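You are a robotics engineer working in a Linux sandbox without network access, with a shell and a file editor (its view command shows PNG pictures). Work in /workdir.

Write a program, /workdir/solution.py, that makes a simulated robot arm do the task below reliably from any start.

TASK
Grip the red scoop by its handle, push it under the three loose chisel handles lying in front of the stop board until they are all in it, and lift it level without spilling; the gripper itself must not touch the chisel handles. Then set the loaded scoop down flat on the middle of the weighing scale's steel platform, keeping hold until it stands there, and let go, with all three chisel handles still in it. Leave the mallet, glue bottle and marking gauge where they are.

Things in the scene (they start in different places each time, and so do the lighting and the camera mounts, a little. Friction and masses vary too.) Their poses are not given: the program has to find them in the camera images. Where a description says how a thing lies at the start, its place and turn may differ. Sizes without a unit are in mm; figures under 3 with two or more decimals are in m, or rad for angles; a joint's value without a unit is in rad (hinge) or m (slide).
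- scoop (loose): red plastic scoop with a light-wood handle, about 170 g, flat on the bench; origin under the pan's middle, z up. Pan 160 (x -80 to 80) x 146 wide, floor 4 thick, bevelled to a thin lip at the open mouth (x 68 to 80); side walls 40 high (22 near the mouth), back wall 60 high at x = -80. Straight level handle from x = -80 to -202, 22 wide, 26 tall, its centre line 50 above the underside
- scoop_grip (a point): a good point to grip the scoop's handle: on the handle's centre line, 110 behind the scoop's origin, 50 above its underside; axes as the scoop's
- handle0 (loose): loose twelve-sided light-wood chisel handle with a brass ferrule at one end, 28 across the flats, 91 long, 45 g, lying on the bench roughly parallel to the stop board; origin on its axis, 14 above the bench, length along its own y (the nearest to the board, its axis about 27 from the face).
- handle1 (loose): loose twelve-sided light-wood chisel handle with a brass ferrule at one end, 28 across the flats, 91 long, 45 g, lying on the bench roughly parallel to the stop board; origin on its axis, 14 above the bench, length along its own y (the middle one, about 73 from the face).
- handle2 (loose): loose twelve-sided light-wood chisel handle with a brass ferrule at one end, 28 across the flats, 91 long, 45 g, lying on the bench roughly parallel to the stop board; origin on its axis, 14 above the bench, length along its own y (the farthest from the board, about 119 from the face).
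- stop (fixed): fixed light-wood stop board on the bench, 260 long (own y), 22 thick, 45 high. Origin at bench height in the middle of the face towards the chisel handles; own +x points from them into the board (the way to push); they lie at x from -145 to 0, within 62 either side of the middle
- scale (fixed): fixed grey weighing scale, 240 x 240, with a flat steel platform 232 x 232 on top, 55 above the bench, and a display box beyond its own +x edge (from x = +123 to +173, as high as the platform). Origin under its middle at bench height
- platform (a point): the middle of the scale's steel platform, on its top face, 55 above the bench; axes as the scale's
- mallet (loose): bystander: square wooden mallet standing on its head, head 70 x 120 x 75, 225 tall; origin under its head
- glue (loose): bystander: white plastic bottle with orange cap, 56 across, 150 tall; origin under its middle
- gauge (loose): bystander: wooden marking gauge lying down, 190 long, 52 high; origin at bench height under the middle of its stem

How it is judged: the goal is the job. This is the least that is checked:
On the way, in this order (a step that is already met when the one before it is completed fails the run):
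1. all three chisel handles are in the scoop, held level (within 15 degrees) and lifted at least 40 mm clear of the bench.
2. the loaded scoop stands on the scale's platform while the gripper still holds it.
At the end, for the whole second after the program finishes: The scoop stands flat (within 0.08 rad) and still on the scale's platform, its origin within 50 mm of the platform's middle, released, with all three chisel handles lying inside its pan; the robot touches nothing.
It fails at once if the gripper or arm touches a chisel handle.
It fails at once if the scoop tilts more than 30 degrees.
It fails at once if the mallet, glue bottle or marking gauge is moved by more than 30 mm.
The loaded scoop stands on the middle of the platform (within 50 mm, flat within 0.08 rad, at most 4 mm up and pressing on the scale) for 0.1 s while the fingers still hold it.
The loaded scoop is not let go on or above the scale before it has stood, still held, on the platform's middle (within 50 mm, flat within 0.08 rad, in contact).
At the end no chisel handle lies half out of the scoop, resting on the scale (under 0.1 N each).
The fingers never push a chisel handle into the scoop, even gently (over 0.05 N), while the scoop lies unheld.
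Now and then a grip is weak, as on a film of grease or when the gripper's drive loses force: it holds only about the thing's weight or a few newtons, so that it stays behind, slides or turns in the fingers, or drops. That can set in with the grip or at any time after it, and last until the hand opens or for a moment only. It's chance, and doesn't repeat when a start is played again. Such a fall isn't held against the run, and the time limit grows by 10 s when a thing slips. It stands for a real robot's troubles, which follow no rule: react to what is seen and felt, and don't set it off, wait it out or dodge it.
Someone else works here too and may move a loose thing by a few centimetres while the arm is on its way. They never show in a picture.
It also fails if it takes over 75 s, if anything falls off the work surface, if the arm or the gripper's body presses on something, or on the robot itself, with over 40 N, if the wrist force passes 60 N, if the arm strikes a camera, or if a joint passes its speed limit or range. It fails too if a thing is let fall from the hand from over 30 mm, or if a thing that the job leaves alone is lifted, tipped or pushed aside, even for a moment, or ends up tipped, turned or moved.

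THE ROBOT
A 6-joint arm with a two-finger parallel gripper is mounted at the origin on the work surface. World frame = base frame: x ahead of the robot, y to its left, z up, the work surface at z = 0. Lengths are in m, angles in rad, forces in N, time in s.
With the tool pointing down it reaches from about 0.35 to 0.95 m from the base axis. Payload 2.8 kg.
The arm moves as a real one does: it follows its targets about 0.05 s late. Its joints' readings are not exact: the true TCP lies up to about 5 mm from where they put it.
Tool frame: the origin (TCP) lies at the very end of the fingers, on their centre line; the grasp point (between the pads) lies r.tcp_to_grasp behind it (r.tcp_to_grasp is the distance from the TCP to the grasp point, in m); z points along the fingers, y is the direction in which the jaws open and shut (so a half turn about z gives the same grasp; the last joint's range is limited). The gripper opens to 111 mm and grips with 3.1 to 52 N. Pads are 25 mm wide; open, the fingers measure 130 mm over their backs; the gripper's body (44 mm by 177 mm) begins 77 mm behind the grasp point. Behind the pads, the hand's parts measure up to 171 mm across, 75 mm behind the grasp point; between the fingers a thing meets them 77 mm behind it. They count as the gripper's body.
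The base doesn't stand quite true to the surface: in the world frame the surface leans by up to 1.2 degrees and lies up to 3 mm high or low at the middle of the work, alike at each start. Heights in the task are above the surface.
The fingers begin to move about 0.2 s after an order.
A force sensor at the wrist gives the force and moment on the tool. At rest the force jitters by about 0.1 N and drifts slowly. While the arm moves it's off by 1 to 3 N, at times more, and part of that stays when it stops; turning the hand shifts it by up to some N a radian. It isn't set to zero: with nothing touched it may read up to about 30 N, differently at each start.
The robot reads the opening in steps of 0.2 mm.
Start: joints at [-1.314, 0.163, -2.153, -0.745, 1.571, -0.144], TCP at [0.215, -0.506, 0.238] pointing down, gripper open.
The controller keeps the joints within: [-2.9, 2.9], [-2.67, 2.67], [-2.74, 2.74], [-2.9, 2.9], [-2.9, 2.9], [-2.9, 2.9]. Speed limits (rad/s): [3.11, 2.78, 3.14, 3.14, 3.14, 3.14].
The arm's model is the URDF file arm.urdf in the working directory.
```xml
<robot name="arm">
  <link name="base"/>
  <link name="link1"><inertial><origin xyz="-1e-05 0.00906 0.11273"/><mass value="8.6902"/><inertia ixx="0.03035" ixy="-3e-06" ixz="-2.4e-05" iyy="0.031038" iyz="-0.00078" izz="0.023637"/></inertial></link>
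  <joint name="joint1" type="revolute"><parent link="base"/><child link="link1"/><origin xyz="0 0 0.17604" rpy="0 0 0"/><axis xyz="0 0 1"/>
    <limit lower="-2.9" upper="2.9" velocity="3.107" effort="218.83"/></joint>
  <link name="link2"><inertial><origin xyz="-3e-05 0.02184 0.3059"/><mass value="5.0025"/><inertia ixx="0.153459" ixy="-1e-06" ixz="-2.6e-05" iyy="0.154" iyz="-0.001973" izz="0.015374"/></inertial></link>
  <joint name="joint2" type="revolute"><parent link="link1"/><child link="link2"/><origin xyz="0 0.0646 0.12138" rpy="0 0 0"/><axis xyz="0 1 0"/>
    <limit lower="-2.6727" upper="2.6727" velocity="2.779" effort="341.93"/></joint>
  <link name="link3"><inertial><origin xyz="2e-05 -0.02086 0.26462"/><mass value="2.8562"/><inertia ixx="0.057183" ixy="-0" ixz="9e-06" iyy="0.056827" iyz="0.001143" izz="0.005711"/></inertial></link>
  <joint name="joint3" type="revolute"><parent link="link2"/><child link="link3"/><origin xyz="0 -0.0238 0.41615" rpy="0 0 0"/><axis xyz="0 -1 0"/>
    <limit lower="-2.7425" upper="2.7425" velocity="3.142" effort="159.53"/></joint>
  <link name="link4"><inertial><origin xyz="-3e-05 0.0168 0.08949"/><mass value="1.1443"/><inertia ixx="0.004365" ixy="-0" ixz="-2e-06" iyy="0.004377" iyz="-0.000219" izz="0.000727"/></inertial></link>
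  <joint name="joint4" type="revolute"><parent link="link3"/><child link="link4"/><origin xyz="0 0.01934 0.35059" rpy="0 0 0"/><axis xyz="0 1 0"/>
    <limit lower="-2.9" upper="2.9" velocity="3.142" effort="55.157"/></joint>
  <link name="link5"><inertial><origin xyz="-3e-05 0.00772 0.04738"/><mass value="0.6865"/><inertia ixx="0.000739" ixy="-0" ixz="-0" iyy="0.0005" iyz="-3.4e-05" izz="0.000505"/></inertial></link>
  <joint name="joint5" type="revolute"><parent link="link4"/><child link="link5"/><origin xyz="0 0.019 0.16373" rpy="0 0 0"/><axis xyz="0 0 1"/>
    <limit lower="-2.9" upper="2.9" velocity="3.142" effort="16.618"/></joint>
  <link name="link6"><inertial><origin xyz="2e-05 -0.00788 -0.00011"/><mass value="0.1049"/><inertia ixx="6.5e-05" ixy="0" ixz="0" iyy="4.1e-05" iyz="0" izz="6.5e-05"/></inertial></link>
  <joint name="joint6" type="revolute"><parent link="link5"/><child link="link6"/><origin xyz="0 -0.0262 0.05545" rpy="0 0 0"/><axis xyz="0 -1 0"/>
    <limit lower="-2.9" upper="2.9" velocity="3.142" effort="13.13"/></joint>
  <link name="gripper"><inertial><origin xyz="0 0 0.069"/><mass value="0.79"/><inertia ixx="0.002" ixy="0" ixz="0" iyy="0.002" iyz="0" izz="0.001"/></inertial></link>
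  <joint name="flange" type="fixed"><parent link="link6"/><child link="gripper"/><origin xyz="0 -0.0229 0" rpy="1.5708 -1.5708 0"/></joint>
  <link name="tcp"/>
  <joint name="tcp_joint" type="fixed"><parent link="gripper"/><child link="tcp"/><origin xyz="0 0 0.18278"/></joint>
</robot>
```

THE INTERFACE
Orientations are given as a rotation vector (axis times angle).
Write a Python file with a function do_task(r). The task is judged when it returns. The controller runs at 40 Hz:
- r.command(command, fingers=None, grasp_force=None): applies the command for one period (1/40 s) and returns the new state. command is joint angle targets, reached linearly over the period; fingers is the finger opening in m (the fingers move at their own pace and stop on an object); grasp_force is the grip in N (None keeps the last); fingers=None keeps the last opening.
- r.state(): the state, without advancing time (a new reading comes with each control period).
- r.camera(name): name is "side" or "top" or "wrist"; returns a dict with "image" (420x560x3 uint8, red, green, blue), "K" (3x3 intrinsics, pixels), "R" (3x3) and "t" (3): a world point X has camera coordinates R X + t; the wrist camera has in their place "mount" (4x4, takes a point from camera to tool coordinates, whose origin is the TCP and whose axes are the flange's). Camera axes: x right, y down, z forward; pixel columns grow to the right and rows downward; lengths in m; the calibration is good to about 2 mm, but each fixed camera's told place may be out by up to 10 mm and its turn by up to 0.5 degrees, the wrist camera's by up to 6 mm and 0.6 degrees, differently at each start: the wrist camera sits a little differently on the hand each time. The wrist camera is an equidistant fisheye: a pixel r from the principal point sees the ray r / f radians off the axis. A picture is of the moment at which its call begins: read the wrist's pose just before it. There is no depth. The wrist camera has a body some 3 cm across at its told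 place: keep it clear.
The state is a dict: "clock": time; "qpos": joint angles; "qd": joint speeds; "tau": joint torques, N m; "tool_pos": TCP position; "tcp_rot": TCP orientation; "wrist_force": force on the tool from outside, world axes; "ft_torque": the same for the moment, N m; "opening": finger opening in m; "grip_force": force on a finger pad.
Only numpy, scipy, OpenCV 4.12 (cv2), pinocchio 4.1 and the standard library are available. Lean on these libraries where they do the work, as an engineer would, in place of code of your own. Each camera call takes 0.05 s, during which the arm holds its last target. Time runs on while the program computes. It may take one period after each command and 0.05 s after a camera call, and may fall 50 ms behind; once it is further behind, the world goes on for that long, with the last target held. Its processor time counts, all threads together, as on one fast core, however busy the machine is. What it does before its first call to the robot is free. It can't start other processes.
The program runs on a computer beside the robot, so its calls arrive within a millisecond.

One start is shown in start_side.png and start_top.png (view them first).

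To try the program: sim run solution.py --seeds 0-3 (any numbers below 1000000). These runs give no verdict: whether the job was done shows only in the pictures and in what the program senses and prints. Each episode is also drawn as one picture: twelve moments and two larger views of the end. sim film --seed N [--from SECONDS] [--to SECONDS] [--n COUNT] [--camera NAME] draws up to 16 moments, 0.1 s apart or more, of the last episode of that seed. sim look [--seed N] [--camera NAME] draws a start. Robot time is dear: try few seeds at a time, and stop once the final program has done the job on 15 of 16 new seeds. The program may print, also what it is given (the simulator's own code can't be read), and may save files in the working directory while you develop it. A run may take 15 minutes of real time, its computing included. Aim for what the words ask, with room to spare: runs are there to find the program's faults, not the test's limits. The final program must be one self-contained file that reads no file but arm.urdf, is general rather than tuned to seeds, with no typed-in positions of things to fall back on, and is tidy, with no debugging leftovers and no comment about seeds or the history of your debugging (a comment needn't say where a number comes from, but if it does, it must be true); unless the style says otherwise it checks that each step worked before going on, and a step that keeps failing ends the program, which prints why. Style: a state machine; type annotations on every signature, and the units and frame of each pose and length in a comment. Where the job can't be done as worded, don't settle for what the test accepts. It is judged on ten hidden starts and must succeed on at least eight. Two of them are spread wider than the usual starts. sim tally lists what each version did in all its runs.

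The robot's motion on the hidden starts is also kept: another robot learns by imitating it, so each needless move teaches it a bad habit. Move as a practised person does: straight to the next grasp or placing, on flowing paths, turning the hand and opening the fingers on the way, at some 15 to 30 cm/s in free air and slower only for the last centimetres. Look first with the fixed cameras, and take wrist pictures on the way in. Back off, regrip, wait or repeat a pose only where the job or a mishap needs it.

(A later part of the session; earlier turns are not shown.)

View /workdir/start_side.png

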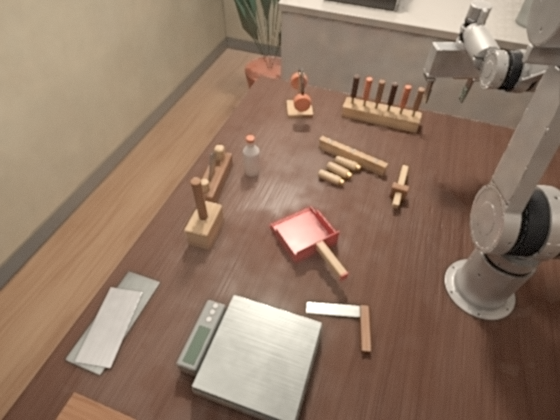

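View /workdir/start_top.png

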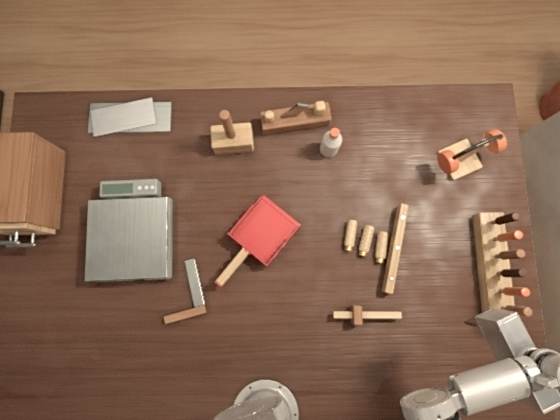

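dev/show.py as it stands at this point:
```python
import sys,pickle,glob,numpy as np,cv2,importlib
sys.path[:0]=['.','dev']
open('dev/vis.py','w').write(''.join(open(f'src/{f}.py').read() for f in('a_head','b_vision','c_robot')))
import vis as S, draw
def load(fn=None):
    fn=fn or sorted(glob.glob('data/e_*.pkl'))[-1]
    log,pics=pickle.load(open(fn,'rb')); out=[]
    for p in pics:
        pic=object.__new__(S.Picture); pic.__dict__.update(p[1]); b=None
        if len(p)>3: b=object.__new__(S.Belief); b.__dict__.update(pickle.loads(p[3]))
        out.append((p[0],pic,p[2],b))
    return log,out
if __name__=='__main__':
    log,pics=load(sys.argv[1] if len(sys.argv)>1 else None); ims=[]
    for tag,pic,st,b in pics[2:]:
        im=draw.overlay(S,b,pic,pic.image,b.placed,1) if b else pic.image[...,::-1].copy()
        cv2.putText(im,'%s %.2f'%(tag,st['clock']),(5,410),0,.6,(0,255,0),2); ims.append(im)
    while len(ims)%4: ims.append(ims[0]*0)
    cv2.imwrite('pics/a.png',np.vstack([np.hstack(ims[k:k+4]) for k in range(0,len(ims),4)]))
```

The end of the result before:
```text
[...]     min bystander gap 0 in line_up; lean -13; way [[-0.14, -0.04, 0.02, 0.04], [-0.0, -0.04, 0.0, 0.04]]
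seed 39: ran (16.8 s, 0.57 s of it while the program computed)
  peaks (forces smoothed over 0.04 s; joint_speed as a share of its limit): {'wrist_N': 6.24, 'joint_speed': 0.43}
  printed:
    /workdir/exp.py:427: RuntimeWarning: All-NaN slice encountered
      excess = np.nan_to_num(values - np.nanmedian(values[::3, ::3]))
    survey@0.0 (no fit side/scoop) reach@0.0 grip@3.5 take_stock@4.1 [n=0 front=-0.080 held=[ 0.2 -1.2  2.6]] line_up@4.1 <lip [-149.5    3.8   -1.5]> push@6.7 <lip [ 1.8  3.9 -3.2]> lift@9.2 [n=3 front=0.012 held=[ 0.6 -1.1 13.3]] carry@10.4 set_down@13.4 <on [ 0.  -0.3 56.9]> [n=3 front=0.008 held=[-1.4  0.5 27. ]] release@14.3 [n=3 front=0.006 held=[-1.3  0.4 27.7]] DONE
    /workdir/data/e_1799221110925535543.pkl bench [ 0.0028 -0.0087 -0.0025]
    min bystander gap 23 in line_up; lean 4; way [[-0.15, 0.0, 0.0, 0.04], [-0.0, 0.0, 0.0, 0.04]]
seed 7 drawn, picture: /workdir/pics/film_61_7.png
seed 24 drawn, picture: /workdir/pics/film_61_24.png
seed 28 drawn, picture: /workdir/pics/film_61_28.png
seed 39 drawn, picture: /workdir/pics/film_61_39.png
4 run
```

```bash
cd /workdir; python dev/show.py data/e_1799221158667070385.pkl; python -c "
import cv2;i=cv2.imread('pics/a.png');cv2.imwrite('pics/c.png',i[:420*4])"; python dev/show.py data/e_1799221149723439015.pkl; python -c "
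import cv2;i=cv2.imread('pics/a.png');cv2.imwrite('pics/a.png',i[:420*4])"; sim film --seed 7 --from 6.5 --to 11 --n 16 --camera wrist;  sim film --seed 24 --from 6.5 --to 11 --n 16 --camera side
```

View /workdir/pics/c.png

View /workdir/pics/a.png

```text
picture: /workdir/pics/part_3_7.png
picture: /workdir/pics/part_4_24.png
```

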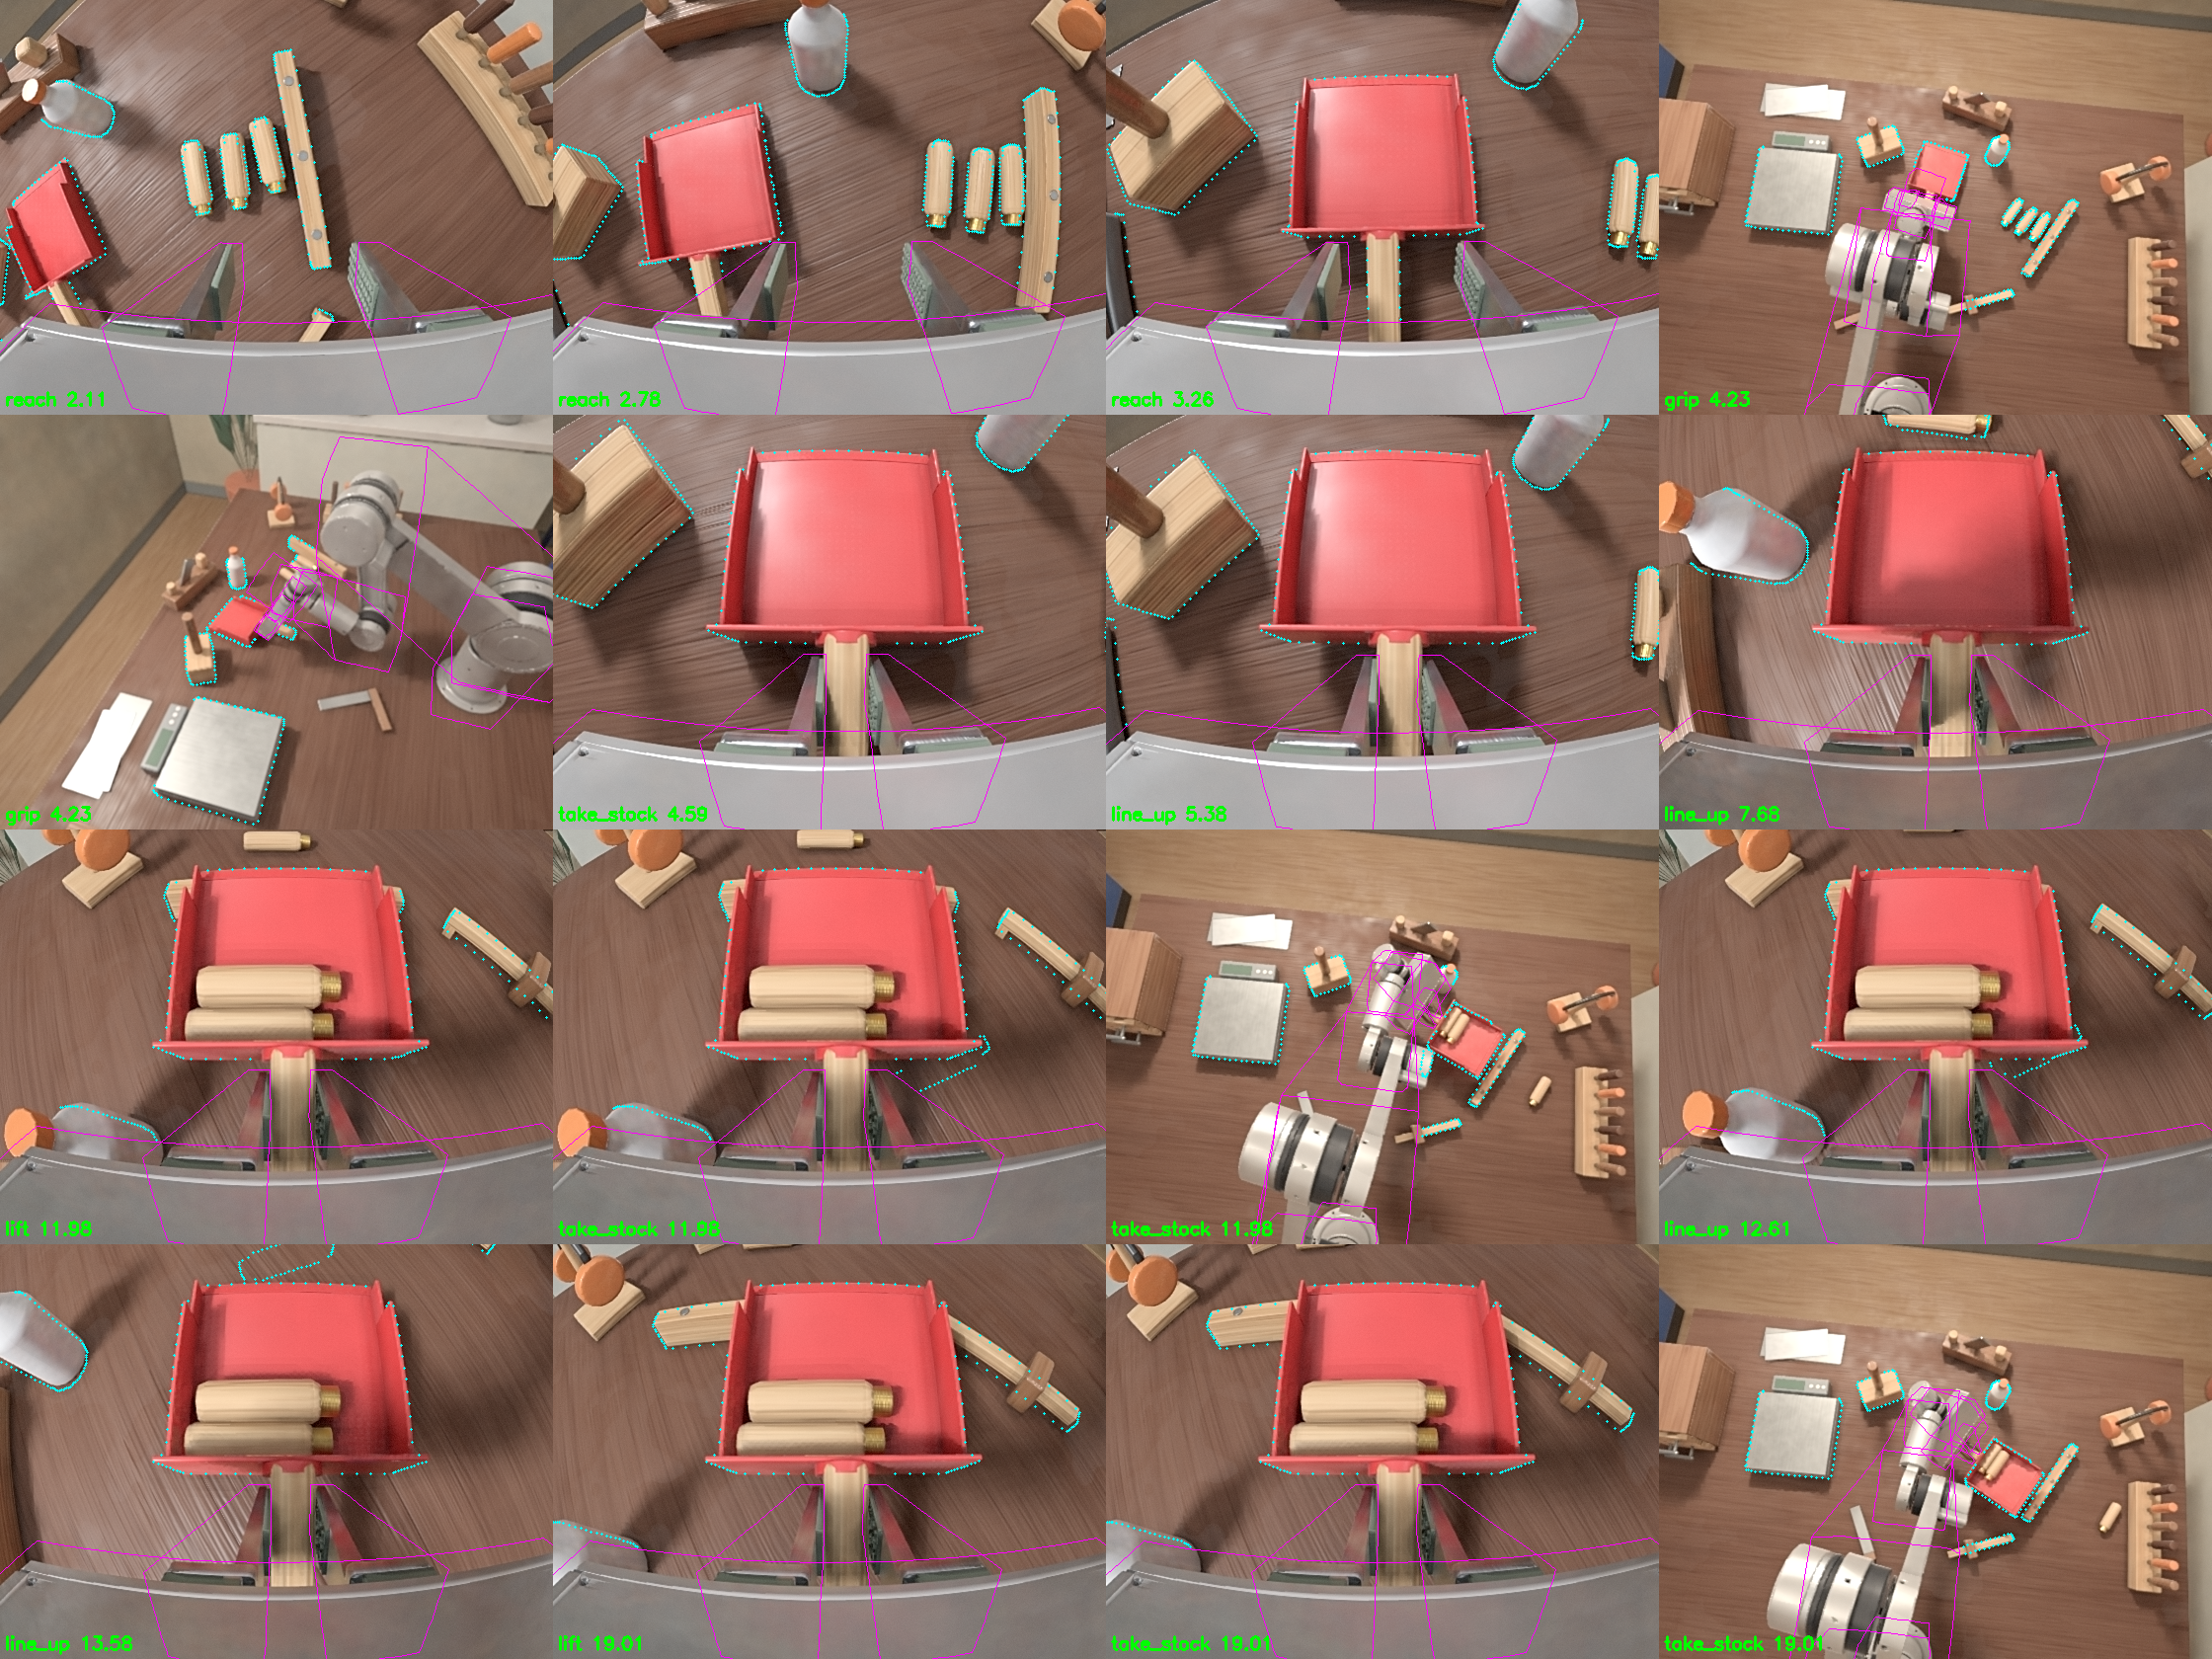

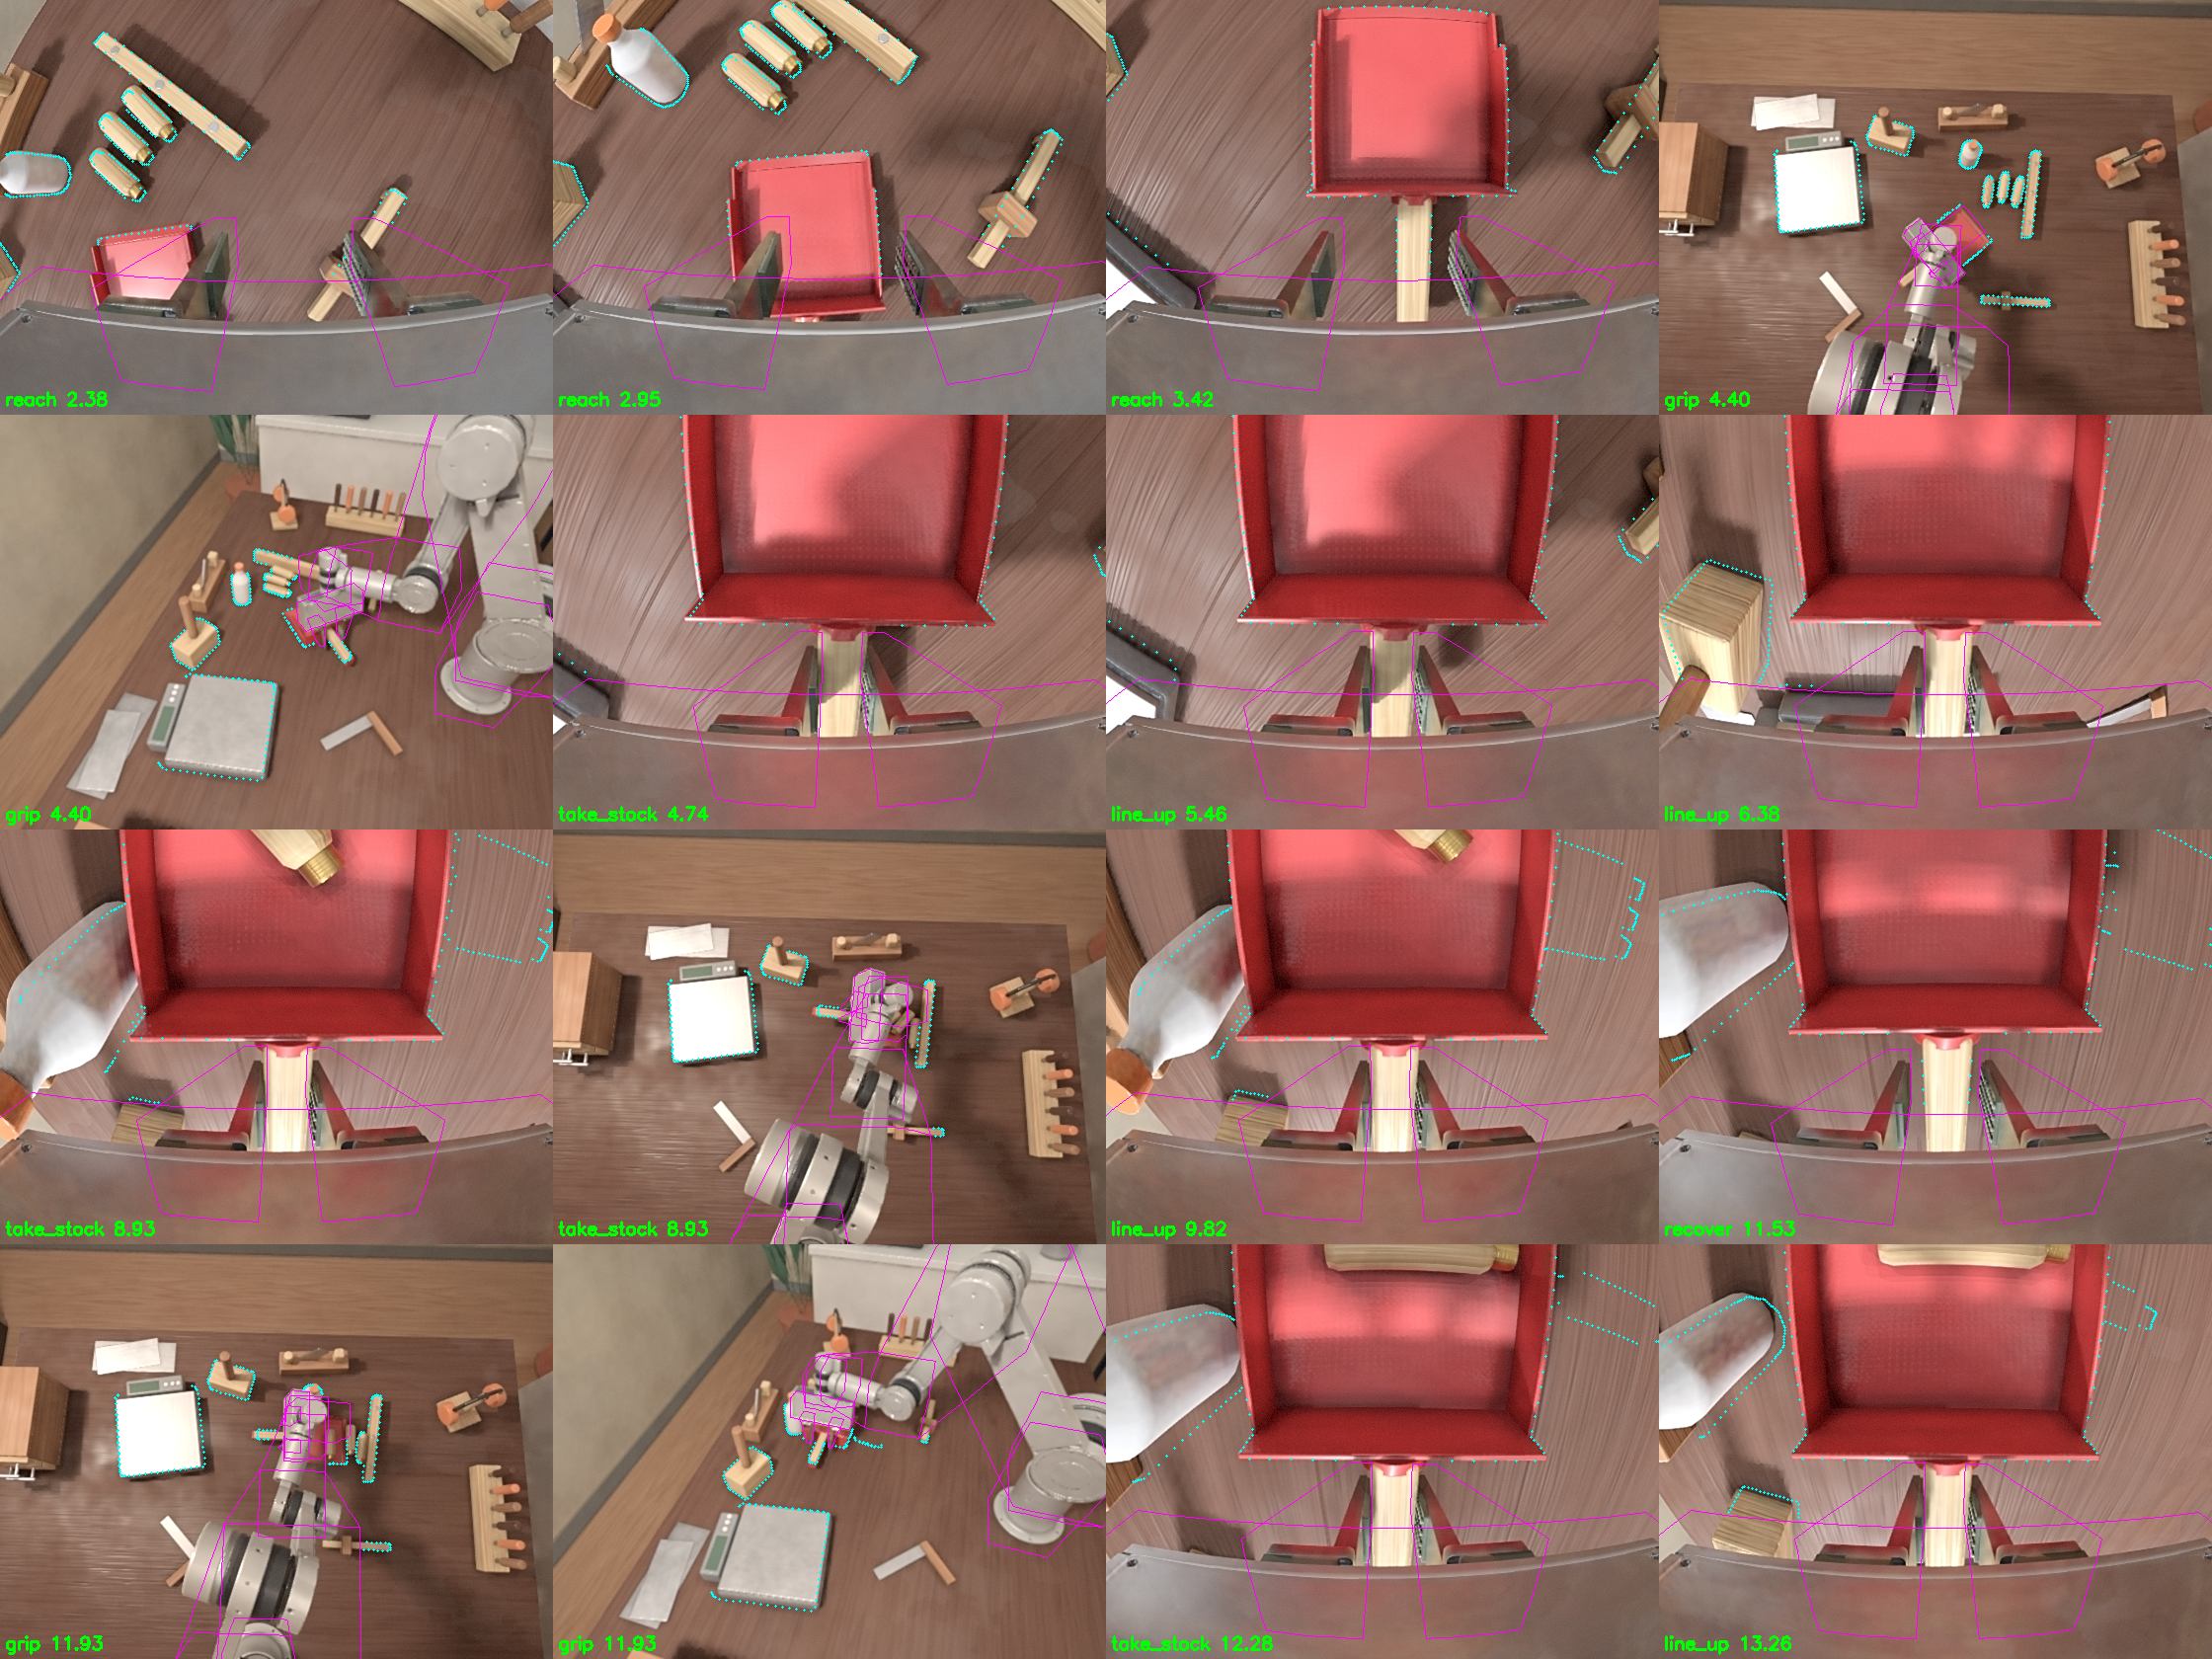

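View /workdir/pics/part_3_7.png

View /workdir/pics/part_4_24.png

```bash
cd /workdir; python dev/plot.py data/e_1799221158667070385.pkl; python -c "
import cv2;i=cv2.imread('pics/b.png');cv2.imwrite('pics/b.png',i[:,:800])"; sim film --seed 7 --from 10.0 --to 11.6 --n 16 --camera wrist
```

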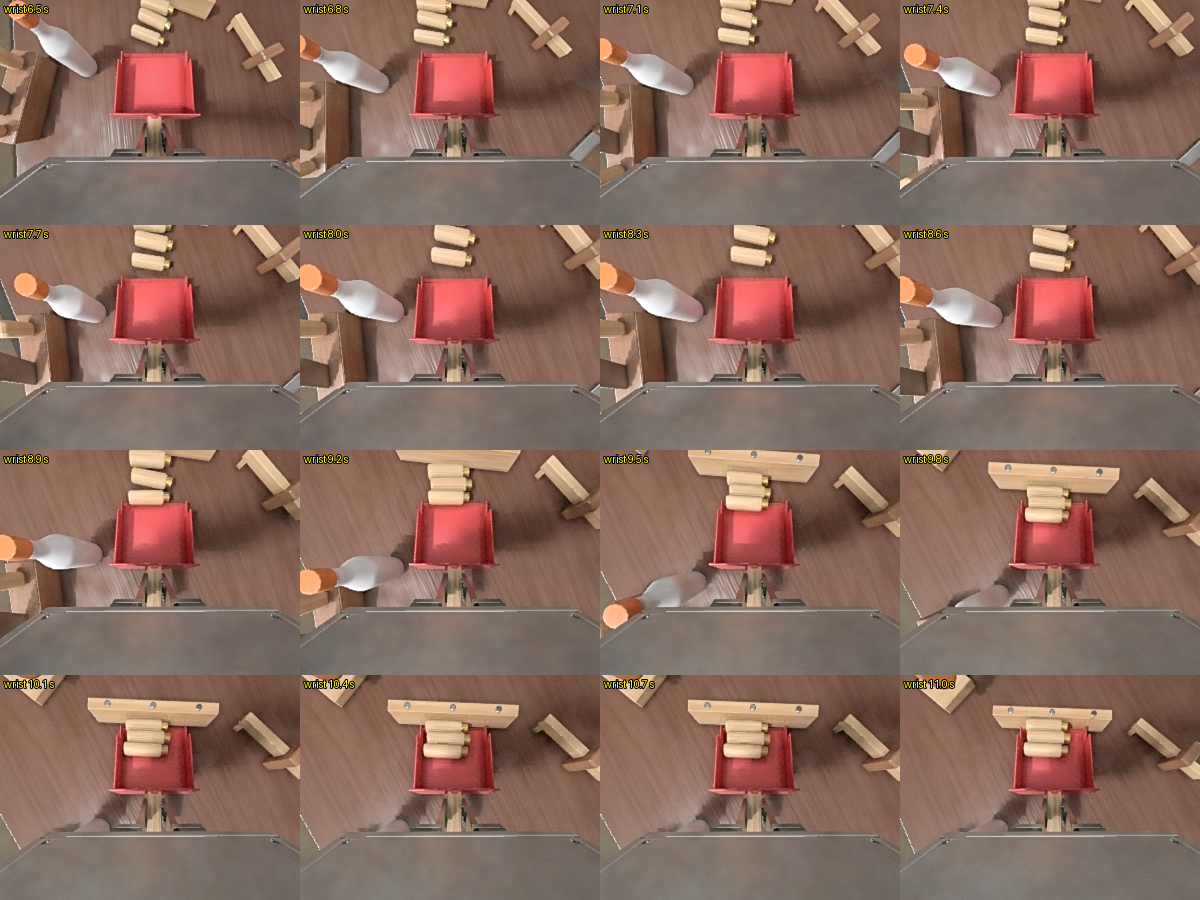

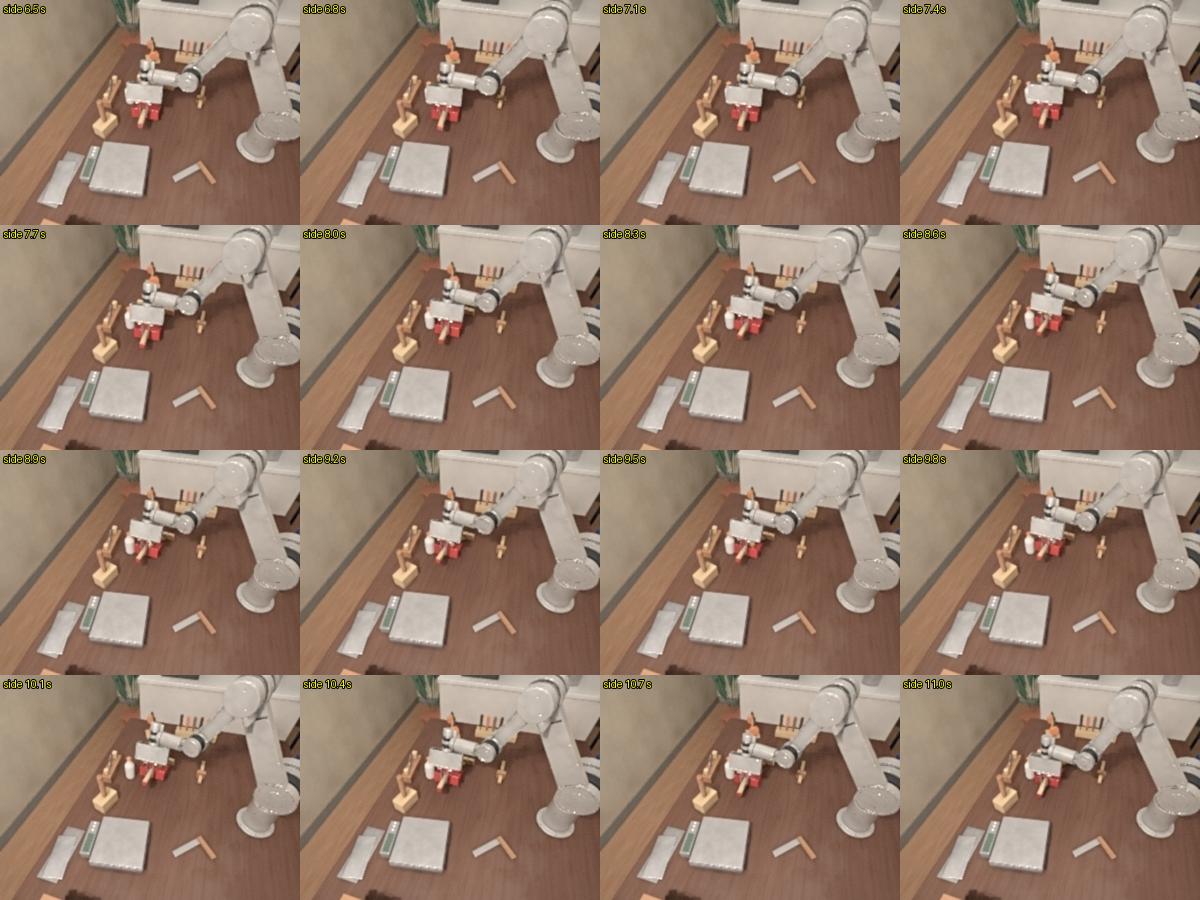

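```text
picture: /workdir/pics/part_5_7.png
```

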